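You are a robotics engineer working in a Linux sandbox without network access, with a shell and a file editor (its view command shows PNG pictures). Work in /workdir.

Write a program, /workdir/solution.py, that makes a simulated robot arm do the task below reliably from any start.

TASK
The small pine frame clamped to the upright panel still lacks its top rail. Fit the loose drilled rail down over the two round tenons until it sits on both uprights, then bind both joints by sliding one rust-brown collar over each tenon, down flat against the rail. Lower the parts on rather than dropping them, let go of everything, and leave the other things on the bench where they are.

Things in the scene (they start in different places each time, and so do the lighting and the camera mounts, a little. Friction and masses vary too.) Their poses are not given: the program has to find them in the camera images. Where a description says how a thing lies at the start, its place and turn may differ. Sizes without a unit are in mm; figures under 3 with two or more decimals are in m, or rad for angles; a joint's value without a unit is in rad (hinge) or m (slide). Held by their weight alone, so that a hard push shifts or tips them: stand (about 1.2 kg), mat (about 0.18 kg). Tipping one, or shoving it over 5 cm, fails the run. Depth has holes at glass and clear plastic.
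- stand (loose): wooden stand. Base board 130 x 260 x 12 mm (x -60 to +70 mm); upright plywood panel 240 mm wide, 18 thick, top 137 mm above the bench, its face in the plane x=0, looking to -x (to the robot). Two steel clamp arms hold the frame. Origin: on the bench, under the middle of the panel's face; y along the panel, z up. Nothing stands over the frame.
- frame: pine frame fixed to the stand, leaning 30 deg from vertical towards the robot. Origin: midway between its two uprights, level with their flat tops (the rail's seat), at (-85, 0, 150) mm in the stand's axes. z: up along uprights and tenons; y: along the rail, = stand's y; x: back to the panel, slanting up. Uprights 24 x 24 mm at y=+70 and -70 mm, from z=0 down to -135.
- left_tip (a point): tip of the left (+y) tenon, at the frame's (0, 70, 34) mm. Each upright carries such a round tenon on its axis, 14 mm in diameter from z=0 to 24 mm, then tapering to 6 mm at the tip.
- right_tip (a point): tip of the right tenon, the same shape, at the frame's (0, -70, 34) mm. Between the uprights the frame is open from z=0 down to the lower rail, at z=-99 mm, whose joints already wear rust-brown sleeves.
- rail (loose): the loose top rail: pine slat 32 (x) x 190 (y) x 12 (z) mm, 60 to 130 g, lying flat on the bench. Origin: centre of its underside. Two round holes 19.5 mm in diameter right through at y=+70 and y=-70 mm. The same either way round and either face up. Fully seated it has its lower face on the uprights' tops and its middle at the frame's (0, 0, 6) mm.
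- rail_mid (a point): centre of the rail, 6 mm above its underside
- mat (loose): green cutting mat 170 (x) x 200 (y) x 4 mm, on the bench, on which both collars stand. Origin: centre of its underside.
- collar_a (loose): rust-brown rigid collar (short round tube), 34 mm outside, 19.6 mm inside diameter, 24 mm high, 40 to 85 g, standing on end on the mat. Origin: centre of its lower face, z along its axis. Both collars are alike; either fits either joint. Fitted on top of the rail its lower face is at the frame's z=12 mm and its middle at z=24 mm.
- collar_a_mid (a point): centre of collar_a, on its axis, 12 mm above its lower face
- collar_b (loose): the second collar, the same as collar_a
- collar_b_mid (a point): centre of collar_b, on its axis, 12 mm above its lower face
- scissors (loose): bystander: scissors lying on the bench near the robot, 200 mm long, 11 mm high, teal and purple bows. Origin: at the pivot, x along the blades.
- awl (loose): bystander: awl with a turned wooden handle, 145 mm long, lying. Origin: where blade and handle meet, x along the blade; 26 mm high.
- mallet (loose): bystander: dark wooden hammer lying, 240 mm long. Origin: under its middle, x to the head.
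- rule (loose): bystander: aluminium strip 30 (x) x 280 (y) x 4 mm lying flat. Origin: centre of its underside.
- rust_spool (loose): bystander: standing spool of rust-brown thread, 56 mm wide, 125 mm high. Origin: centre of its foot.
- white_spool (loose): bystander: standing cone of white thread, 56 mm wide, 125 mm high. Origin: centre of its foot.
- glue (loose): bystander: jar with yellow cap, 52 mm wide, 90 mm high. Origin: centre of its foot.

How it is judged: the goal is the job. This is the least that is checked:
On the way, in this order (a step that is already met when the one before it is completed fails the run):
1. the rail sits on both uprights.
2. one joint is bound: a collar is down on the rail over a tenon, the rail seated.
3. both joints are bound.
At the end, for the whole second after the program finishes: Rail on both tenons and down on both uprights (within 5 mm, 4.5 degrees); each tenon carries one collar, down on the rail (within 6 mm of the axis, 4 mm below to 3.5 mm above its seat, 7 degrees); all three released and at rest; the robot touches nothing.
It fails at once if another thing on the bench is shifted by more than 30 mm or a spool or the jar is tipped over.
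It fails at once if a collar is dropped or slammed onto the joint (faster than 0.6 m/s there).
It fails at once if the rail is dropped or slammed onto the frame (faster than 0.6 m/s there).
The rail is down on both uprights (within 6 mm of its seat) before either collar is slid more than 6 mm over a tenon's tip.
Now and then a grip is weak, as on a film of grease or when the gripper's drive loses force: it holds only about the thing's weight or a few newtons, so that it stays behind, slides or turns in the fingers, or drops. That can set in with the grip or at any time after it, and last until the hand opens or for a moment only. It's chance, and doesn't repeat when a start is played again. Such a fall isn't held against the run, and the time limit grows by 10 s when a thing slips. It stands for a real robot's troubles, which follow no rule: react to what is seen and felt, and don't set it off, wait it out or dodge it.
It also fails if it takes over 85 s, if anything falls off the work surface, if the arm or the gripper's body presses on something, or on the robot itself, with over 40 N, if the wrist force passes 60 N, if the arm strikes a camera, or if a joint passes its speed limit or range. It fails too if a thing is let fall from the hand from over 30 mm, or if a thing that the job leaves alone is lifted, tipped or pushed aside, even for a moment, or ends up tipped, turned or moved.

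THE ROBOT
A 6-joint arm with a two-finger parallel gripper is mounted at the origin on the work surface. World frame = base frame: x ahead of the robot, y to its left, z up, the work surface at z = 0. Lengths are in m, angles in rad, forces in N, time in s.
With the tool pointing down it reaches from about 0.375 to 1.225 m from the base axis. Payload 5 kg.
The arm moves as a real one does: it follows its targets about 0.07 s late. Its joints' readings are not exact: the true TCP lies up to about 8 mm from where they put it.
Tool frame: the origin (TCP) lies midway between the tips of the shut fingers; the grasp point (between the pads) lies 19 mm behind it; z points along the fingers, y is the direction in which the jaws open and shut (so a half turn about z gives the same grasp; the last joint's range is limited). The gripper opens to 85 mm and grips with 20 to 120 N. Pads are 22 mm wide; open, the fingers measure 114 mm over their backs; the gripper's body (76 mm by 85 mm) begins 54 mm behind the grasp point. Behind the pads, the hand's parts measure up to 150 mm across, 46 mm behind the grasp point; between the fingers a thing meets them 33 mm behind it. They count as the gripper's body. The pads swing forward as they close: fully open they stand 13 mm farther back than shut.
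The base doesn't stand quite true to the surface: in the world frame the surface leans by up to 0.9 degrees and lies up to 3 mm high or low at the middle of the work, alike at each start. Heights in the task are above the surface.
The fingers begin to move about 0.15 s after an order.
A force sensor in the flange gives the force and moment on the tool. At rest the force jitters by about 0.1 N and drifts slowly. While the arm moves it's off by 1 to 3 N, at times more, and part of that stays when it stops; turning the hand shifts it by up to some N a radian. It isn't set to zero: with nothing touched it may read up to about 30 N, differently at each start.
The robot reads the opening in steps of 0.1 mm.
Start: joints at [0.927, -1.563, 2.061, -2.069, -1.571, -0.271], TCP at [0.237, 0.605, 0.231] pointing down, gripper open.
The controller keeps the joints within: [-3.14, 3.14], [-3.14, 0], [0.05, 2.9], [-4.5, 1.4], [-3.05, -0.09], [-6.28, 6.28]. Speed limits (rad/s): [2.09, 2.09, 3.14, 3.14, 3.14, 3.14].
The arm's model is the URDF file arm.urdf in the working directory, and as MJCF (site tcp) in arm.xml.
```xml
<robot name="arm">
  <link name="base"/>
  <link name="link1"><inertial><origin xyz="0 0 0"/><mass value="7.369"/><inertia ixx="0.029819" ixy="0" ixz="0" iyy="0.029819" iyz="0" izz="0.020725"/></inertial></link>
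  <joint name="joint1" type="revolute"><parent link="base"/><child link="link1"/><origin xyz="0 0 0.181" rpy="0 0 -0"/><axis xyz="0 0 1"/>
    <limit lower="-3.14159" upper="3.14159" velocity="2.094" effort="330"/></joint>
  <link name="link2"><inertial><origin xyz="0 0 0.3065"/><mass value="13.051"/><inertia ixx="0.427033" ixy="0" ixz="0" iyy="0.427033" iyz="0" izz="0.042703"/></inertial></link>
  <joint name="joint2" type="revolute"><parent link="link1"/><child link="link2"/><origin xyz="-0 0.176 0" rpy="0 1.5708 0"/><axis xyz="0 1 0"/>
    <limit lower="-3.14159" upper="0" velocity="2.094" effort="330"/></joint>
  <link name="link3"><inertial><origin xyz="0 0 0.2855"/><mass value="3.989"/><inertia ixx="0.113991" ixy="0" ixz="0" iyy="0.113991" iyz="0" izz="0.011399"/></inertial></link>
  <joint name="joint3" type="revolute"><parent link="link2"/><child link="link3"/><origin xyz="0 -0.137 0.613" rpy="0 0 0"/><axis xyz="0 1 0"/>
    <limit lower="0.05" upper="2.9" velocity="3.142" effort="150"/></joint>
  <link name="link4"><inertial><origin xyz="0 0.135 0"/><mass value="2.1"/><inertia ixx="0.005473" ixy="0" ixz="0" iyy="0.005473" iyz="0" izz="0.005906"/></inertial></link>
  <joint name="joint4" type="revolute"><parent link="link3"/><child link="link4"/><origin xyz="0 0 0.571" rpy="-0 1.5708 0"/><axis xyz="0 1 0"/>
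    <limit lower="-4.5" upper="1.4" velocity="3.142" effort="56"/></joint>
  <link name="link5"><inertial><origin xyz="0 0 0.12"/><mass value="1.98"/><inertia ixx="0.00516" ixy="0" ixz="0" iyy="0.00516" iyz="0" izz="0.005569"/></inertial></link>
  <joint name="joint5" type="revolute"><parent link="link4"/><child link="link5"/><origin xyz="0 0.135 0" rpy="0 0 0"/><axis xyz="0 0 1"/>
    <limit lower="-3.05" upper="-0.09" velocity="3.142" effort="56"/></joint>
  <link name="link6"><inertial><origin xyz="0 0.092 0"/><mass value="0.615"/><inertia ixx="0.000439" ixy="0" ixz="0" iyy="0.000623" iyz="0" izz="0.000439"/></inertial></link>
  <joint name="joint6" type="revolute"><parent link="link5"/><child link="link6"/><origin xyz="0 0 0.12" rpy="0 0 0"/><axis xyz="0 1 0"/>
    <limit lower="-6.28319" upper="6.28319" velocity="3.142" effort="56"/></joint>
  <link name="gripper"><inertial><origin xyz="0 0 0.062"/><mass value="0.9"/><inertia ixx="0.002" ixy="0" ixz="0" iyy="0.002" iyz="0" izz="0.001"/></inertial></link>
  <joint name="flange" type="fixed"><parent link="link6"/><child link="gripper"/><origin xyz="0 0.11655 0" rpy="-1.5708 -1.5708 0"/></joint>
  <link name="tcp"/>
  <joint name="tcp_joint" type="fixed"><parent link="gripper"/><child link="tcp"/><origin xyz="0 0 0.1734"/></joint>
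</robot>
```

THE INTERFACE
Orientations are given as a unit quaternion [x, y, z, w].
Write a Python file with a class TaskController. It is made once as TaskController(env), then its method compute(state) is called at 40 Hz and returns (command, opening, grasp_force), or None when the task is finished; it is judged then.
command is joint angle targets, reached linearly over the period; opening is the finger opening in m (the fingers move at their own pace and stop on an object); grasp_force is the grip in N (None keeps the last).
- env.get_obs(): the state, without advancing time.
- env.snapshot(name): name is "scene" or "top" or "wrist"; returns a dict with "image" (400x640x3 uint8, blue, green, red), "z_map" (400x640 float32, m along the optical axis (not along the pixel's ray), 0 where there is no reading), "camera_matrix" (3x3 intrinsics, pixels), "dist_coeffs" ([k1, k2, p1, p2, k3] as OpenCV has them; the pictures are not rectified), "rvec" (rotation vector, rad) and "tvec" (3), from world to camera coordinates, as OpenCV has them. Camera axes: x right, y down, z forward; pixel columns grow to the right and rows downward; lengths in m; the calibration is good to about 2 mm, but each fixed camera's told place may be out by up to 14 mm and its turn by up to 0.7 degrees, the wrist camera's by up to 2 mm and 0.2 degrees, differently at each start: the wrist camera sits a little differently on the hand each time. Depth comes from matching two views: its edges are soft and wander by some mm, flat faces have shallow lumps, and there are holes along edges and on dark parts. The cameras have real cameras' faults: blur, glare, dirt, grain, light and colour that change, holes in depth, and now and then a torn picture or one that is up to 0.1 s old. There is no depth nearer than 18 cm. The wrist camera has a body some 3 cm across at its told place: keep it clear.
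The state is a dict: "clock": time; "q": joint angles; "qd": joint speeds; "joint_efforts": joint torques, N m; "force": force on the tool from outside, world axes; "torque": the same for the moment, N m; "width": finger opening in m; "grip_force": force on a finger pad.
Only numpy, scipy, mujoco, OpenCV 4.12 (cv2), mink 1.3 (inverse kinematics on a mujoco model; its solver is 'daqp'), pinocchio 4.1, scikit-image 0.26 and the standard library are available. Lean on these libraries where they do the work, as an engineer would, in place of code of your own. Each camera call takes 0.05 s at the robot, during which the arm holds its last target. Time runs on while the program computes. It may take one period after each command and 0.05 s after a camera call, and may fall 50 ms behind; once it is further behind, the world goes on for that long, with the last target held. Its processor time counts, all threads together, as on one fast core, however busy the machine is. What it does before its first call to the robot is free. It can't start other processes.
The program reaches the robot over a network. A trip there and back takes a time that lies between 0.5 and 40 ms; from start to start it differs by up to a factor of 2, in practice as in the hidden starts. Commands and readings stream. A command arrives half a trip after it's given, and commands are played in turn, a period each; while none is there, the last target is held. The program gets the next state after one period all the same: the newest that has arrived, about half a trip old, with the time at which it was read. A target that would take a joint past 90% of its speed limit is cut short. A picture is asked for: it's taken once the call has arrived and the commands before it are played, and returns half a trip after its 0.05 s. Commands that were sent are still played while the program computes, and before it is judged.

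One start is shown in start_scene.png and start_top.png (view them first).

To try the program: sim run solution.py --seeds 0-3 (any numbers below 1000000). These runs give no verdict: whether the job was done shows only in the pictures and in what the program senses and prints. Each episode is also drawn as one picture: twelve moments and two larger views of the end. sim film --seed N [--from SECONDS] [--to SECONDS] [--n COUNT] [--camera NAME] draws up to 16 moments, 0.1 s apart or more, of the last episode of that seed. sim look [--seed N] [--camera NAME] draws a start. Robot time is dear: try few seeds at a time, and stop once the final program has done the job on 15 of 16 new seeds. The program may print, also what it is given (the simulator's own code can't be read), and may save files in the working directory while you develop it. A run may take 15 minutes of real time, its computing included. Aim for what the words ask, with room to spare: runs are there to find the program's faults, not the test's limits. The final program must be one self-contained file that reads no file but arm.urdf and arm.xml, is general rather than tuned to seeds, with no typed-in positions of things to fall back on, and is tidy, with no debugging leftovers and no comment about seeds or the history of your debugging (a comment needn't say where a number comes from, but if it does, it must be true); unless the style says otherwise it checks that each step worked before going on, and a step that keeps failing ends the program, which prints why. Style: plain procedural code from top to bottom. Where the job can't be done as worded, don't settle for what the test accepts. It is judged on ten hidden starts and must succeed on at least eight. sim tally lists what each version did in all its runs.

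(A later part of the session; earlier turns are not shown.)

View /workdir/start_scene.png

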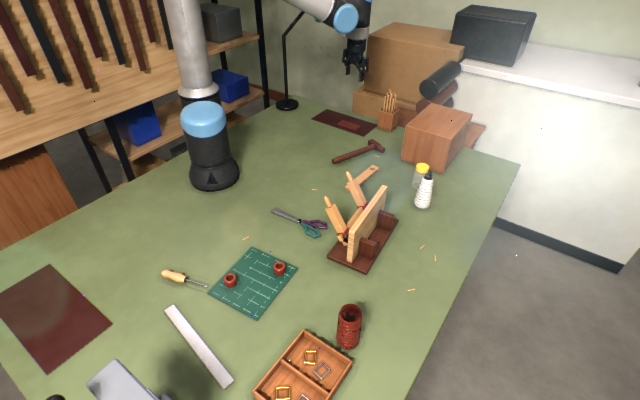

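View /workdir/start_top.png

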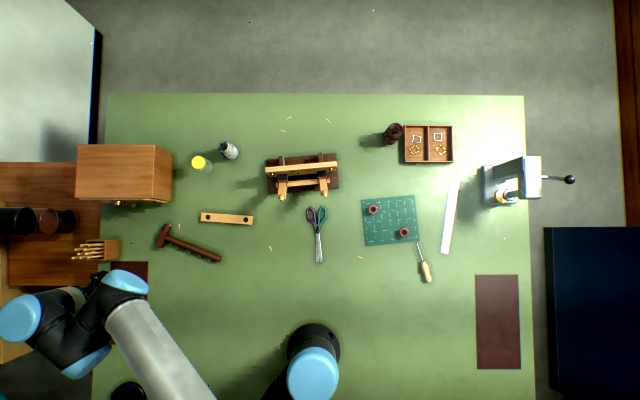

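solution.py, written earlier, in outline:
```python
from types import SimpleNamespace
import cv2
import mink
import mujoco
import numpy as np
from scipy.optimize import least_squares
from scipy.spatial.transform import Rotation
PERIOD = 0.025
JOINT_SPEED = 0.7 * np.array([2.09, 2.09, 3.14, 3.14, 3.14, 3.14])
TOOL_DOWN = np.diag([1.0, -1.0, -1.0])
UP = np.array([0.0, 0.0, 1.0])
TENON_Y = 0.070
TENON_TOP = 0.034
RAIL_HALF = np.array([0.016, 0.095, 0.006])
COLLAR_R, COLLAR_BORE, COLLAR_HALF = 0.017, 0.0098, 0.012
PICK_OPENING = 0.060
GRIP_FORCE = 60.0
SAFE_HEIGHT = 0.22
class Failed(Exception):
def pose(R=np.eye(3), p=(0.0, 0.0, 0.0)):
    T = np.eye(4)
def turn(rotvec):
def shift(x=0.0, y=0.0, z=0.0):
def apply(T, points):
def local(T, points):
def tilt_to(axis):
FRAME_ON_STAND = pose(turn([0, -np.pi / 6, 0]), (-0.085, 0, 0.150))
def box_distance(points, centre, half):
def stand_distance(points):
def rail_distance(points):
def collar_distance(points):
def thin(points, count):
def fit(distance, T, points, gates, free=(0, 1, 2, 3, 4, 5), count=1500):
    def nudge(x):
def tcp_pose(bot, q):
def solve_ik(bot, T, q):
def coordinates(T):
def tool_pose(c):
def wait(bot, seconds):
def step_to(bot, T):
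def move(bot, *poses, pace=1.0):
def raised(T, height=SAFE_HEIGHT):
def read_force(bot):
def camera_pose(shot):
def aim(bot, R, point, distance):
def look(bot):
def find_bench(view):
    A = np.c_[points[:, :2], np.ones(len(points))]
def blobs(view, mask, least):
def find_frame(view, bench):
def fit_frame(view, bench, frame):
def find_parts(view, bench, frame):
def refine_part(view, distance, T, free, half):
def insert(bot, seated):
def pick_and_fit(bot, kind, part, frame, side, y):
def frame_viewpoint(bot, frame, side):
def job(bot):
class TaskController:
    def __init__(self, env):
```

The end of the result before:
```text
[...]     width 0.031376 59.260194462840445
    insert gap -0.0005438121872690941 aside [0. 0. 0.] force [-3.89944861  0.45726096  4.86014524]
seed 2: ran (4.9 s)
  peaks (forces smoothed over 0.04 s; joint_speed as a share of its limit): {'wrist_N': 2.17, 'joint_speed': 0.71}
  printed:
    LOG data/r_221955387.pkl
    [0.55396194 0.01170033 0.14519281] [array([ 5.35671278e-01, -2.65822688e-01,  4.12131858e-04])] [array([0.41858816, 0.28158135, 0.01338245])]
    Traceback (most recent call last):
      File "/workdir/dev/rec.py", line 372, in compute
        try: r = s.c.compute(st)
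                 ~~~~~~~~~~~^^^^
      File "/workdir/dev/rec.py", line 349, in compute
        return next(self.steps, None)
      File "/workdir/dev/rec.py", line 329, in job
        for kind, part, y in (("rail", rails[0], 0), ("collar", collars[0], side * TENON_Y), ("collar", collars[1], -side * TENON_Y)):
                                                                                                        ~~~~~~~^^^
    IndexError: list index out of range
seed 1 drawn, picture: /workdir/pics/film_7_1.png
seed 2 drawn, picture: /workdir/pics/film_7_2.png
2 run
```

```bash
cd /workdir; cat > dev/shots.py <<'E'
from dev.util import *
import sys
L=pickle.load(open(sys.argv[1],'rb')); S=L['shots']
idx=[int(a) for a in sys.argv[2:]] or range(1,len(S))
ims=[]
for i in idx:
    im=S[i]['image'].copy(); cv2.putText(im,f"{i} t={S[i]['st']['clock']:.1f} w={S[i]['st']['width']*1e3:.1f} {S[i]['by'][1]}",(5,15),0,.5,(0,255,255),1); ims.append(im)
n=3 if len(ims)<=12 else 4
while len(ims)%n: ims.append(0*im)
M=np.vstack([np.hstack(ims[i:i+n]) for i in range(0,len(ims),n)])
if n==4: M=cv2.resize(M,None,fx=.75,fy=.75,interpolation=cv2.INTER_AREA)
cv2.imwrite('m.png',M)
E
python3 -m dev.shots data/r_221955387.pkl; cp m.png m2.png; python3 -m dev.shots data/r_221955383.pkl
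```

View /workdir/m.png

View /workdir/m2.png

View /workdir/pics/film_7_1.png

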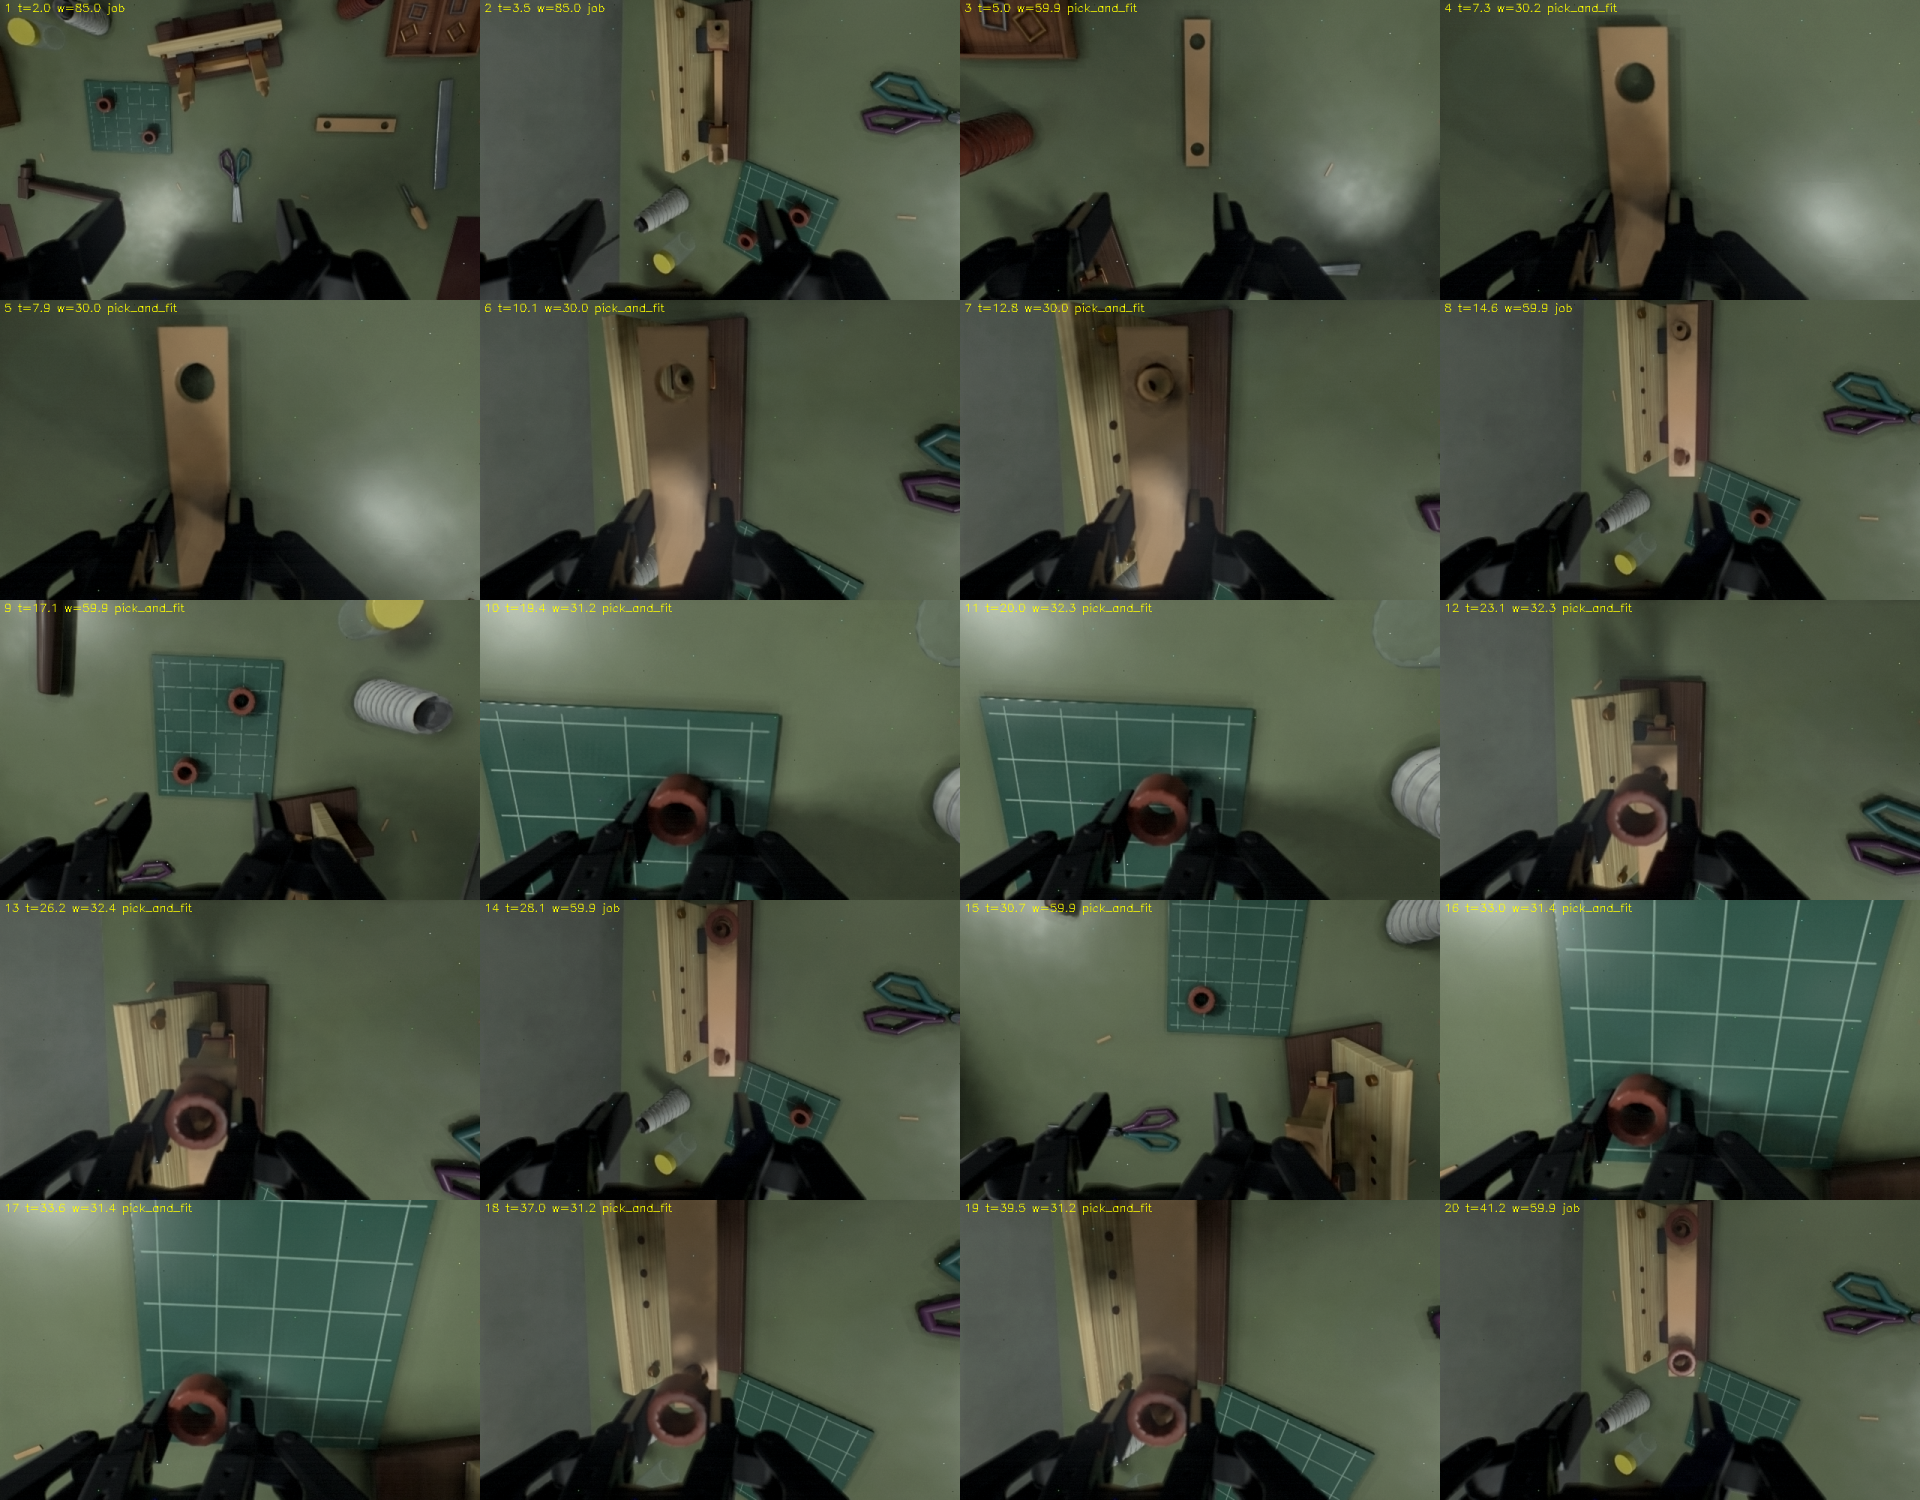

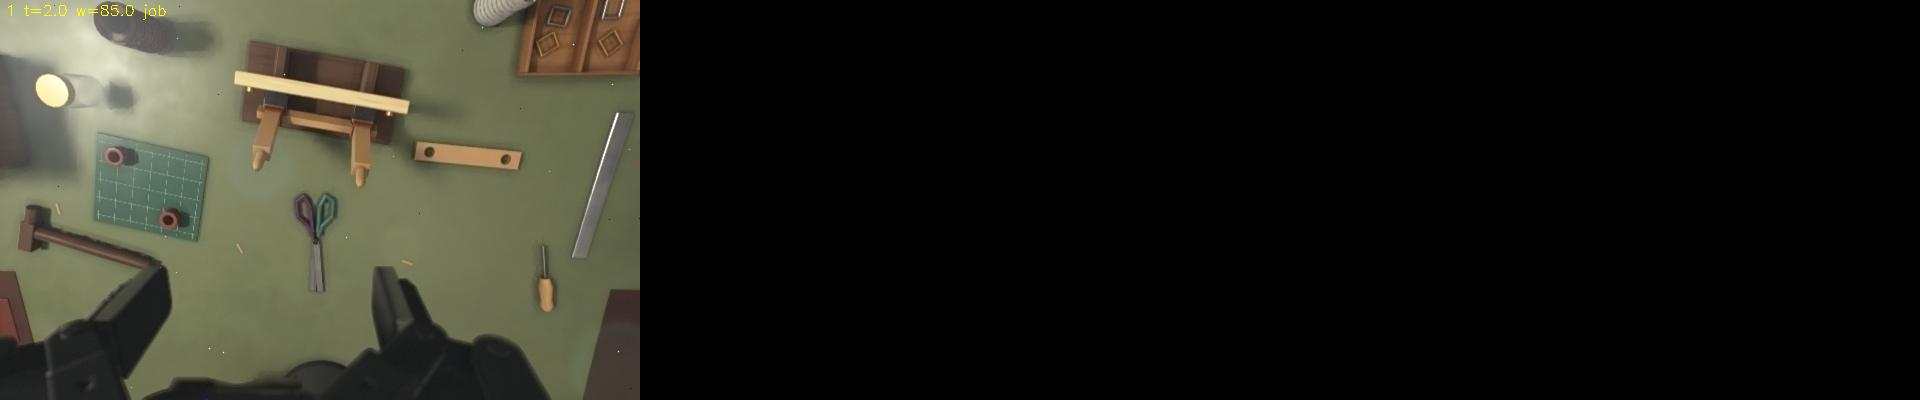

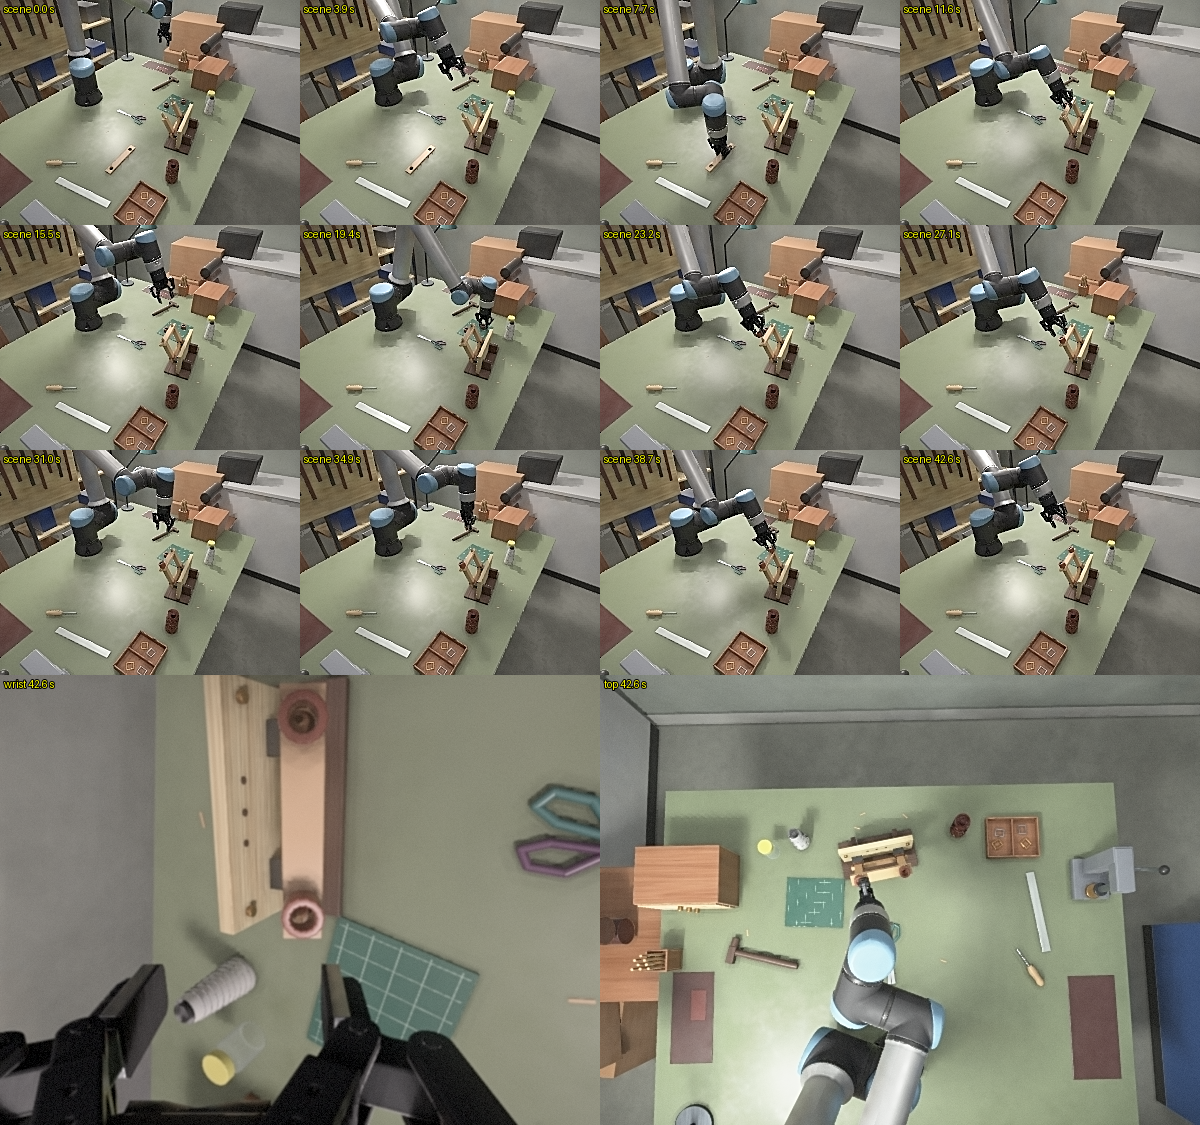

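```bash
cd /workdir; cat > dev/trace.py <<'E'
from dev.util import *
import sys, mujoco
m=mujoco.MjModel.from_xml_path('arm.xml'); d=mujoco.MjData(m)
def fk(q):
    d.qpos[:]=q; mujoco.mj_kinematics(m,d); return d.site_xmat[0].reshape(3,3).copy(), d.site_xpos[0].copy()
L=pickle.load(open(sys.argv[1],'rb')); st=L['st']
t=np.array([s['clock'] for s in st]); a,b=(float(sys.argv[2]),float(sys.argv[3])) if len(sys.argv)>2 else (0,t[-1])
k=(t>=a)&(t<=b); st=[s for s,kk in zip(st,k) if kk]; t=t[k]
Rs,ps=zip(*[fk(s['q']) for s in st]); Rs=np.array(Rs)
F=np.array([s['force'] for s in st]); M=np.array([s['torque'] for s in st]); F=F-F[0]; M=M-M[0]
Ft=np.einsum('nij,ni->nj',Rs,F); Mt=np.einsum('nij,ni->nj',Rs,M)
W=1800;H=220
def panel(Y,name):
    Y=np.array(Y).reshape(len(t),-1); im=np.full((H,W,3),255,np.uint8); lo,hi=Y.min(),Y.max()+1e-9
    for x in np.arange(np.ceil(a),b,1 if b-a<30 else 2):
        X=int((x-a)/(b-a)*W); cv2.line(im,(X,0),(X,H),(225,225,225)); cv2.putText(im,'%g'%x,(X,H-2),0,.35,(90,90,90))
    for y,c in zip(Y.T,[(0,0,220),(0,160,0),(220,0,0)]):
        cv2.polylines(im,[np.int32(np.c_[(t-a)/(b-a)*W,H-12-(y-lo)/(hi-lo)*(H-24)])],False,c,1,cv2.LINE_AA)
    cv2.putText(im,f'{name} [{lo:.3f},{hi:.3f}]',(5,14),0,.5,(0,0,0)); return im
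cv2.imwrite('t.png',np.vstack([panel(F,'F world'),panel(Ft,'F tool'),panel(Mt,'M tool'),panel([s['width']*1e3 for s in st],'w'),panel([s['grip_force'] for s in st],'grip'),panel([p[2] for p in ps],'z')]))
E
python3 -m dev.trace data/r_221955383.pkl; cp t.png t2.png; python3 -m dev.trace data/r_221955383.pkl 17.5 28
python3 - <<'E'
from dev.util import *
L=pickle.load(open('data/r_221955383.pkl','rb')); S=L['shots']
ims=[cv2.resize(S[i]['image'][190:370,170:350],None,fx=2.5,fy=2.5,interpolation=cv2.INTER_CUBIC) for i in (10,11,12,13,16,17,18,19)]
ims=[np.uint8((i/255)**.6*255) for i in ims]
cv2.imwrite('m.png',np.vstack([np.hstack(ims[:4]),np.hstack(ims[4:])]))
E
```

View /workdir/t2.png

View /workdir/m.png

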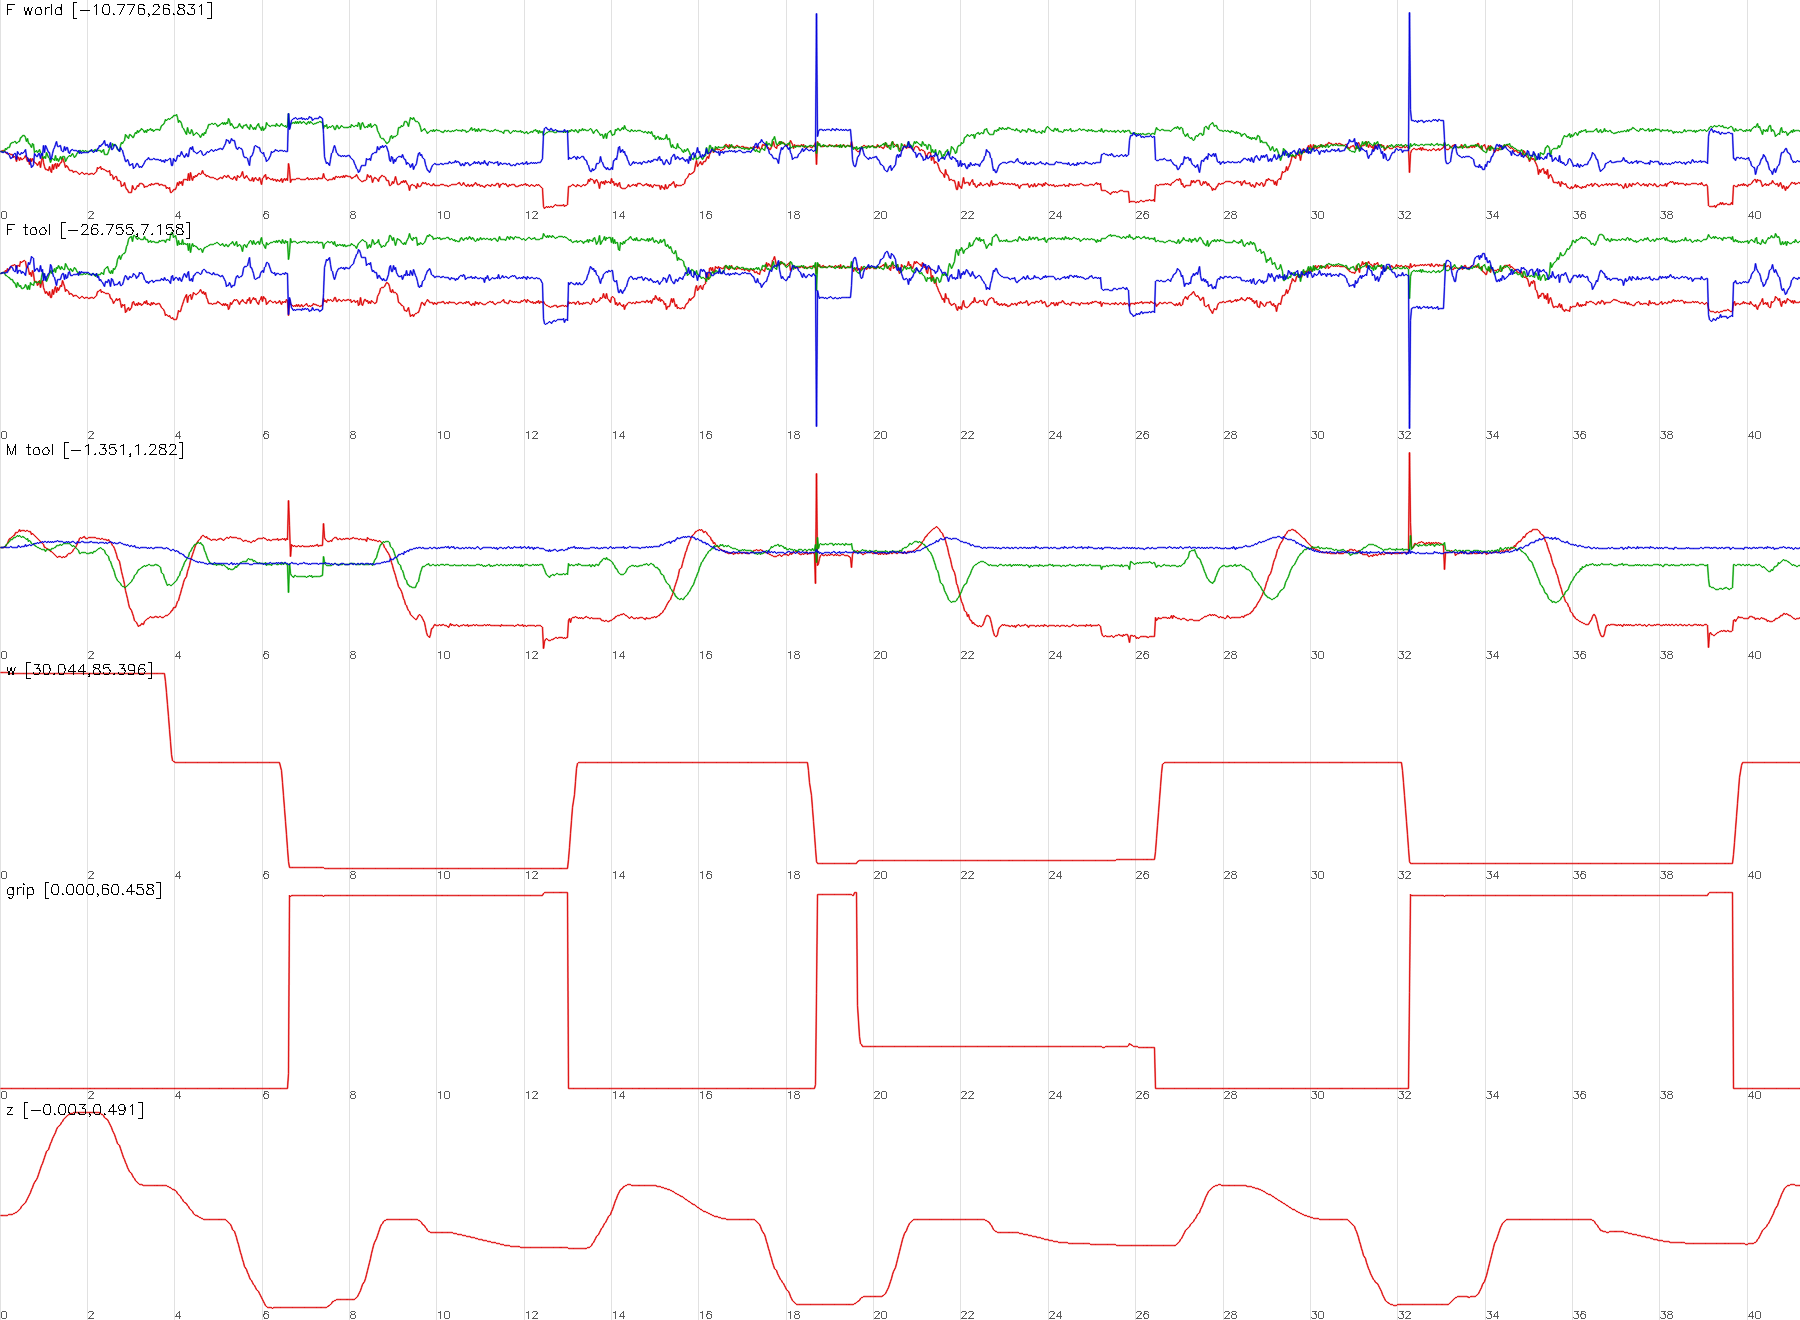

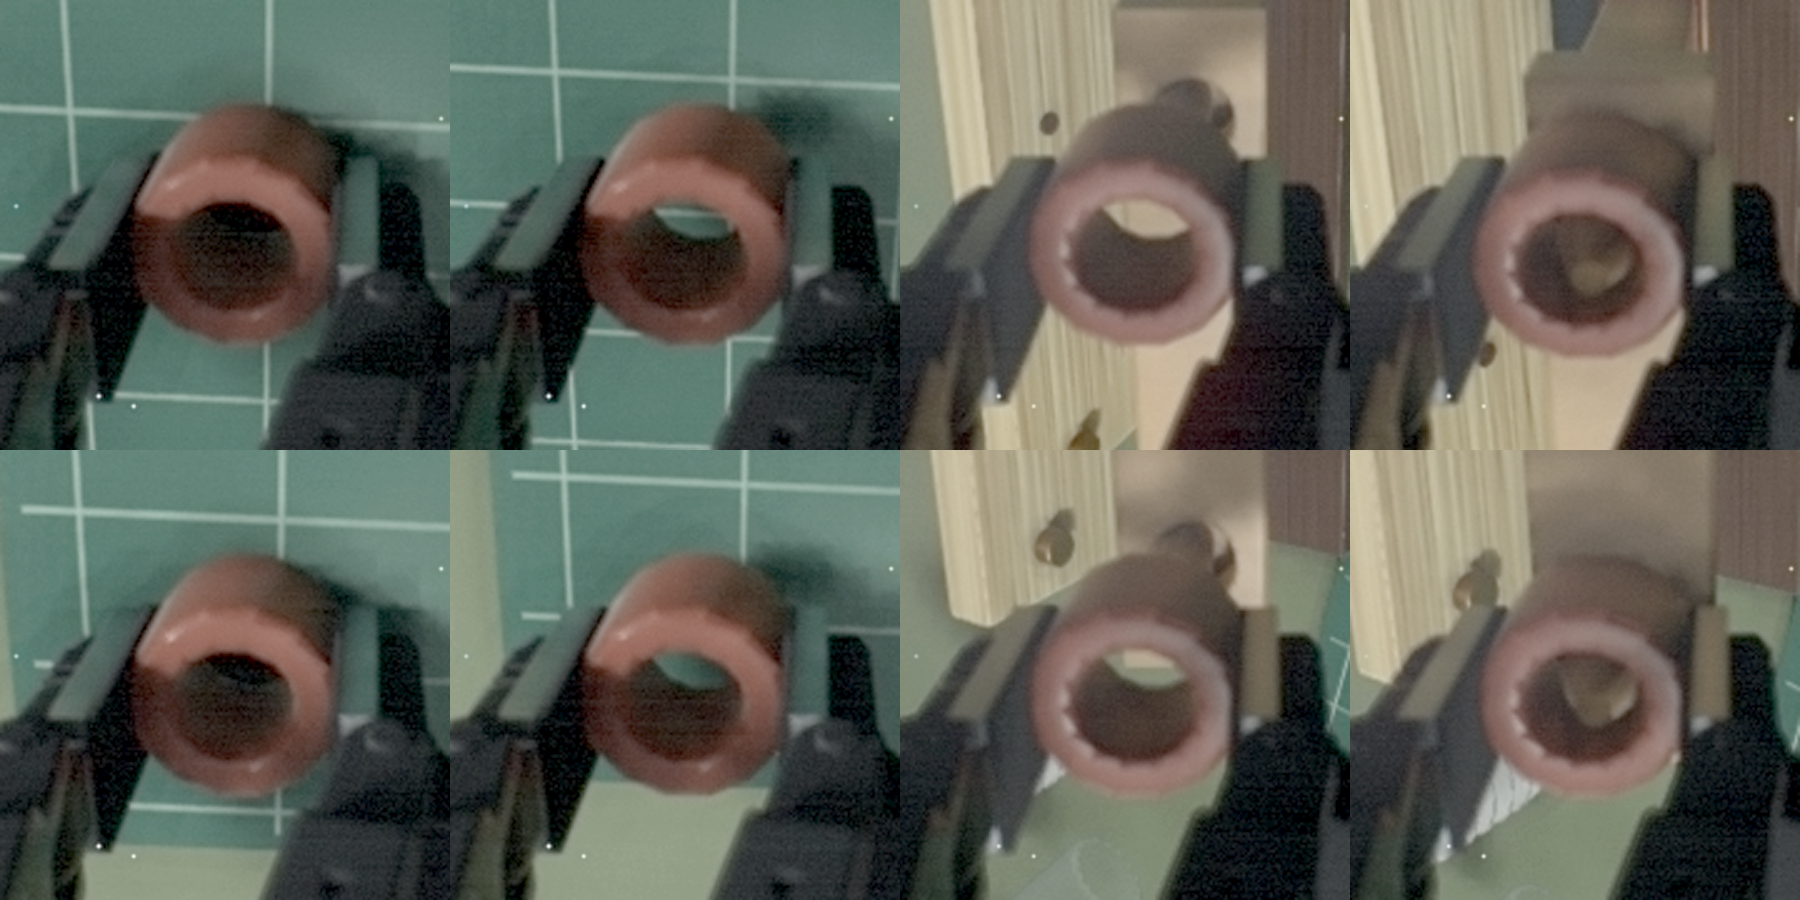

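```bash
cd /workdir; cat > dev/inhand.py <<'E'
from dev.util import pickle,cv2,np
import solution as s, time, itertools
from scipy.spatial.transform import Rotation
np.set_printoptions(precision=2,suppress=True,linewidth=150)
X=pickle.load(open('data/e_21762786.pkl','rb'))['X']
def arc(c,r,a0,a1,n):
    a=np.linspace(a0,a1,n,endpoint=False)+(a1-a0)/n/2
    return np.stack([np.c_[r*np.cos(a),r*np.sin(a),0*a]+c,np.c_[-np.sin(a),np.cos(a),0*a]],1)
def line(a,b,n):
    return np.stack([np.linspace(a,b,n),np.tile(np.subtract(b,a),(n,1))],1)
# outlines: x toward the camera
RAIL=np.vstack([arc((.07,0,.006),.00975,0,2*np.pi,32),line((.095,-.014,.006),(.095,.014,.006),16),line((.02,.016,.006),(.092,.016,.006),20),line((.02,-.016,.006),(.092,-.016,.006),20)])
COL=np.vstack([arc((0,0,.012),.017,0,2*np.pi,40),arc((0,0,.012),.0098,0,2*np.pi,32),arc((0,0,-.012),.017,-1.1,.7,14)])
def measure(shot,outline,held,free=(1,1,1,1)):
    K=np.array(shot['camera_matrix']); im=cv2.undistort(shot['image'],K,np.array(shot['dist_coeffs']))
    im=np.sqrt(im.astype(np.float32)); im=cv2.transform(im,np.array([[.33,.33,.33],[0,-1.5,1.5],[1,-.5,-.5]]))
    im=cv2.GaussianBlur(im,(0,0),1.2)
    gx,gy=cv2.Sobel(im,-1,1,0,scale=1/8),cv2.Sobel(im,-1,0,1,scale=1/8)
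    def pix(P): 
        c=s.local(X,P)@K.T; return (c[...,:2]/c[...,2:]).astype(np.float32)
    P=outline[:,0]@held[:3,:3].T
    t=pix(P+held[:3,3]+1e-3*outline[:,1]@held[:3,:3].T)-pix(P+held[:3,3]); t/=np.linalg.norm(t,axis=1)[:,None]
    def score(x):
        R=Rotation.from_rotvec(x[:,3:]*[0,1,0]).as_matrix()
        uv=pix(P@R.transpose(0,2,1)+held[:3,3]+x[:,None,:3])
        g=cv2.remap(gx,uv,None,cv2.INTER_LINEAR)*t[:,1:]-cv2.remap(gy,uv,None,cv2.INTER_LINEAR)*t[:,:1]
        g=np.linalg.norm(g,axis=2); return (g/(g+.3)).mean(1)
    grid=np.array(list(itertools.product(np.arange(-.008,.0081,.001),np.arange(-.002,.0021,.001),np.arange(-.004,.0161,.002),np.arange(-.21,.211,.07))))
    sc=score(grid); x=grid[sc.argmax()]; step=np.array([.001,.001,.002,.07]); cube=np.array(list(itertools.product((-1,0,1),repeat=4)))
    for i in range(10):
        step*=.75; c=x+cube*step; v=score(c); x=c[v.argmax()]
    uv=pix(P@Rotation.from_rotvec([0,x[3],0]).as_matrix().T+held[:3,3]+x[:3])
    g0=grid[(np.abs(grid[:,2])<1e-6)&(np.abs(grid[:,3])<1e-6)]; v0=score(g0)
    return x,v.max(),np.median(sc),uv,g0[v0.argmax()],v0.max()
if __name__=='__main__':
    L=pickle.load(open('data/r_221955383.pkl','rb')); S=L['shots']; ims=[]
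    for i in (4,5,6,7,10,11,12,13,16,17,18,19):
        half=.006 if i<8 else .012
        held=np.linalg.inv(s.pose(s.TOOL_DOWN,(0,0,.0035-half)))
        t=time.time(); x,v,md,uv,x0,v0=measure(S[i],RAIL if i<8 else COL,held); print(i,x*[1e3,1e3,1e3,57.3],round(v,3),round(md,3),x0[:2]*1e3,round(v0,3),round(time.time()-t,3))
        im=cv2.undistort(S[i]['image'],np.array(S[i]['camera_matrix']),np.array(S[i]['dist_coeffs'])); im=cv2.resize(im,None,fx=2,fy=2)
        for p in uv: cv2.circle(im,tuple(np.int32(p*2+1)),1,(255,255,0),-1)
        ims.append(im[20:470,300:750] if i<8 else im[320:770,300:750])
    cv2.imwrite('m.png',np.vstack([np.hstack(ims[i:i+4]) for i in (0,4,8)]))
    from dev.util import cloud,col
    w=pickle.load(open('data/r_221955387.pkl','rb'))['shots'][1]; P=cloud(w); r=cv2.blur(w['image'],(3,3)).astype(float)
    cv2.imwrite('m2.png',cv2.resize(np.hstack([col(P[...,2],-.01,.04)[120:260,60:230],col(r[...,2]-r[...,1],-40,60)[120:260,60:230]]),None,fx=4,fy=4,interpolation=0))
E
python3 -m dev.inhand
```

View /workdir/m.png

View /workdir/m2.png

```text
4 [-0.74 -1.3  -2.23 -0.23] 0.721 0.262 [-1. -2.] 0.68 0.104
5 [-0.81 -1.11 -2.62  0.08] 0.68 0.255 [-1. -2.] 0.627 0.064
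6 [-0.71 -1.46 -3.42 -0.54] 0.514 0.215 [ 0. -2.] 0.487 0.071
7 [-0.74 -0.97 -4.1   0.44] 0.481 0.24 [ 0. -2.] 0.467 0.065
10 [-1.29 -2.37  2.1  -1.3 ] 0.666 0.407 [ 0. -2.] 0.657 0.085
11 [-1.51 -2.75  2.59 -0.63] 0.662 0.416 [ 0. -2.] 0.655 0.08
12 [-1.64 -2.63  2.5  -0.8 ] 0.603 0.378 [ 0. -2.] 0.589 0.089
13 [-1.55 -2.59 -0.9  -0.49] 0.6 0.373 [-2. -2.] 0.577 0.083
16 [-1.69 -2.69  2.62 -1.07] 0.657 0.414 [ 0. -2.] 0.648 0.064
17 [-1.34 -2.75  2.3  -0.56] 0.654 0.4 [ 0. -2.] 0.642 0.071
18 [-1.74 -2.43  2.19  2.98] 0.607 0.38 [ 0. -2.] 0.588 0.066
19 [-1.66 -2.36  2.04  2.81] 0.583 0.37 [ 0. -2.] 0.574 0.075
```

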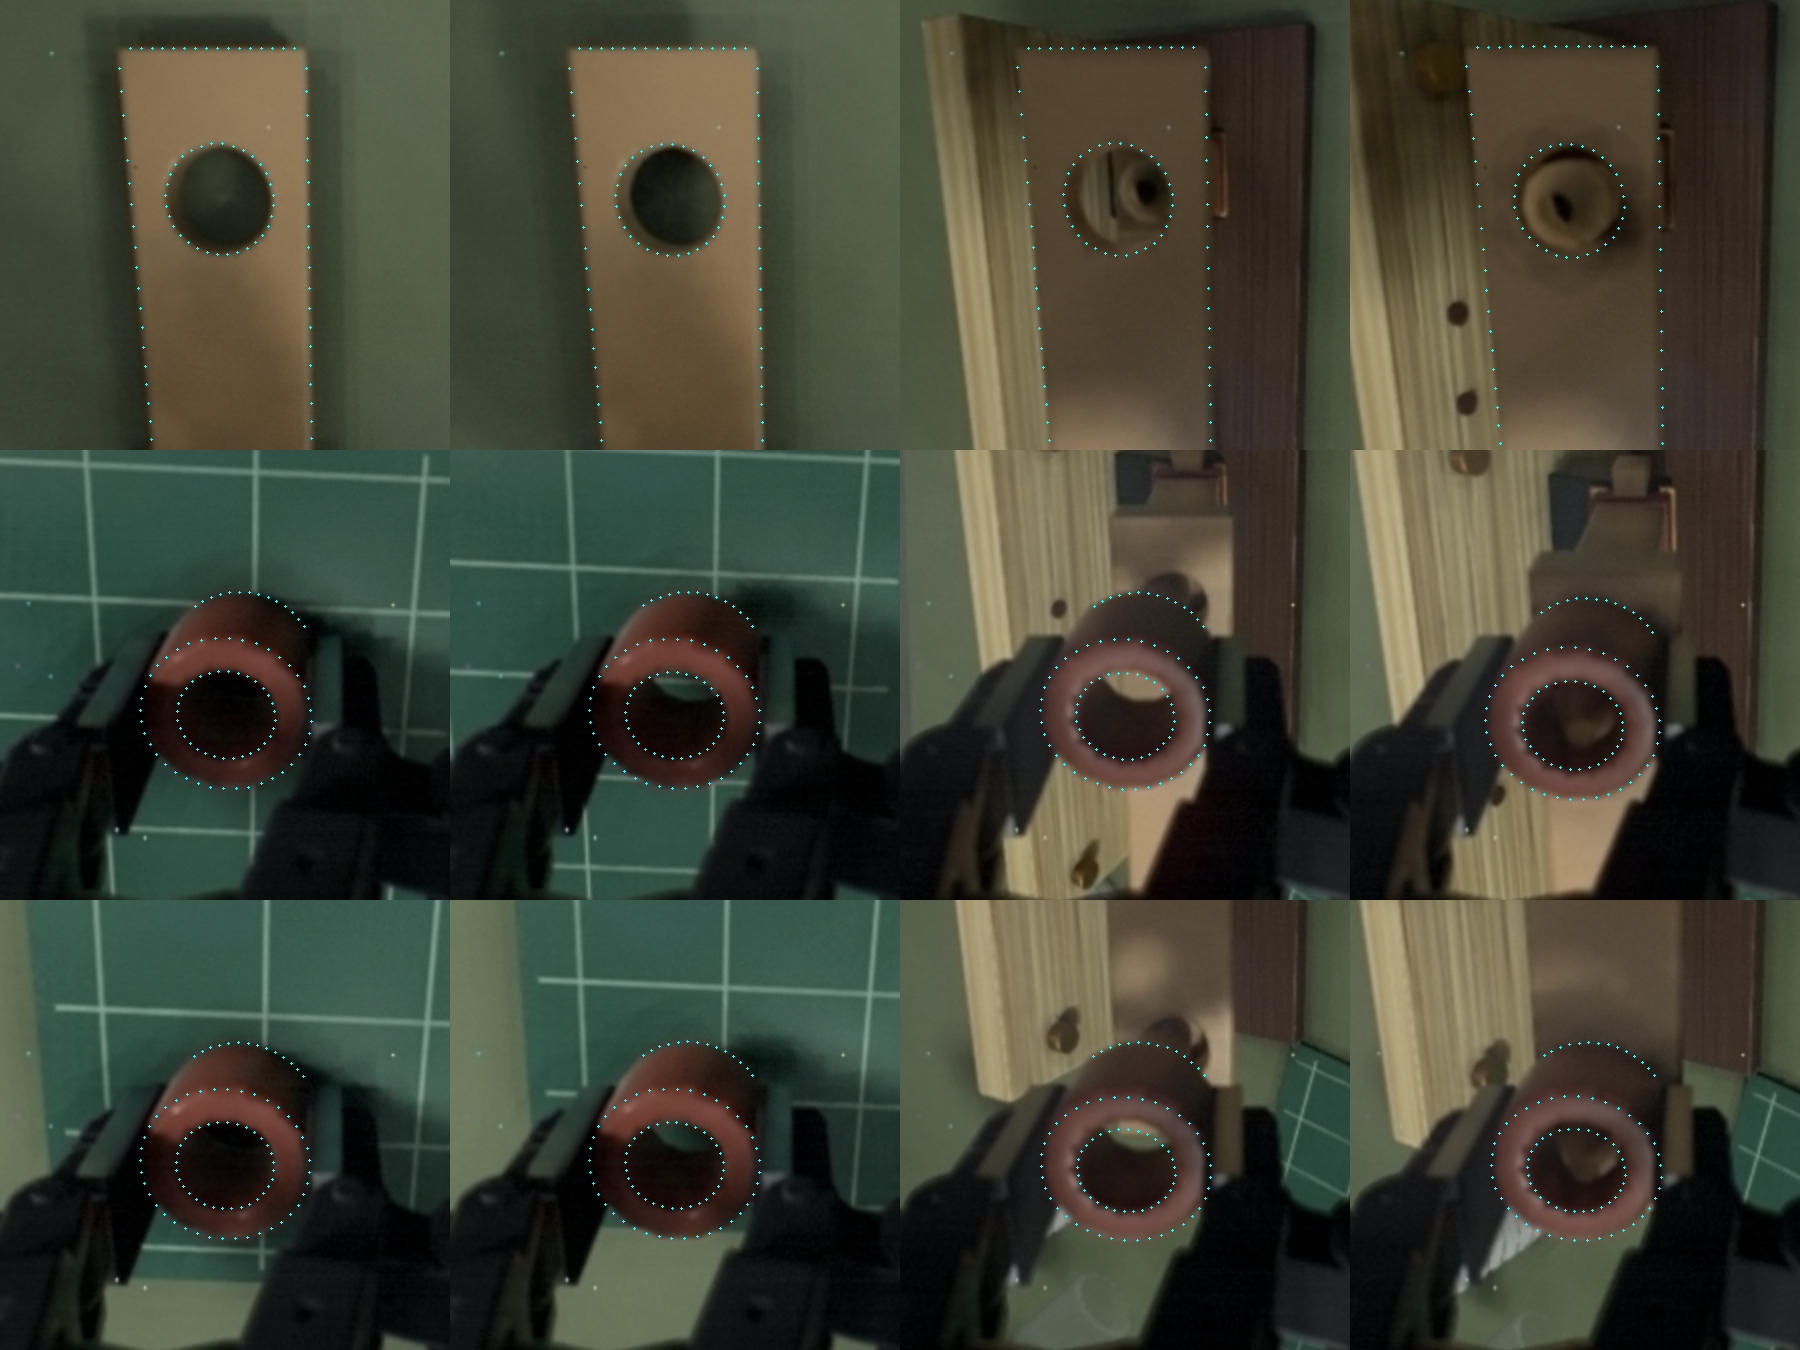

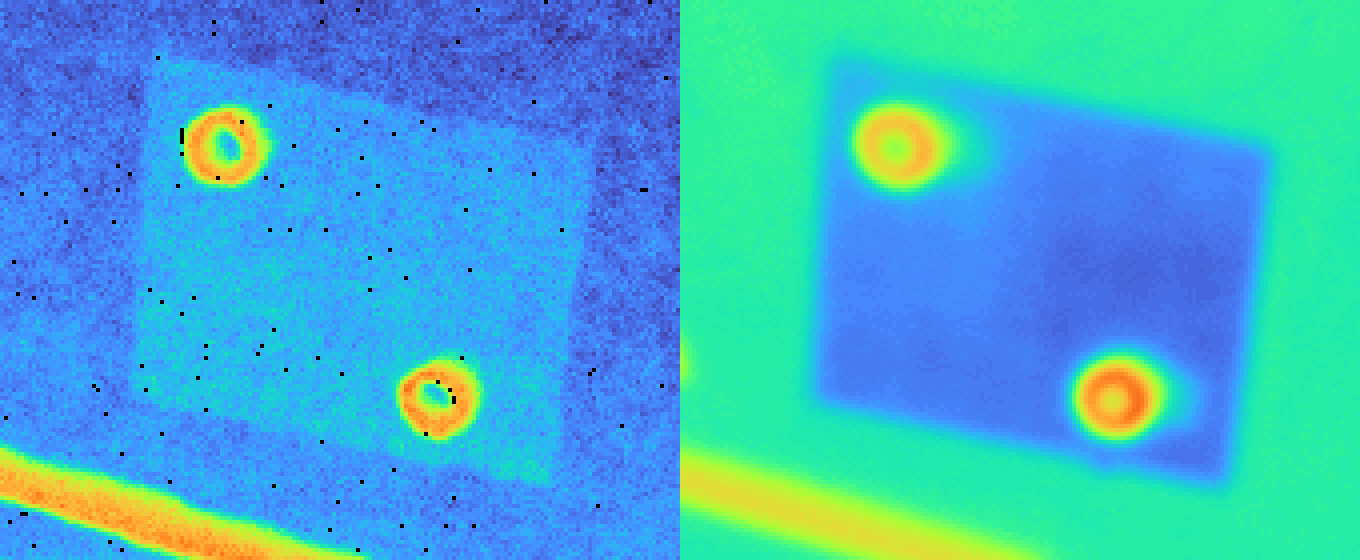

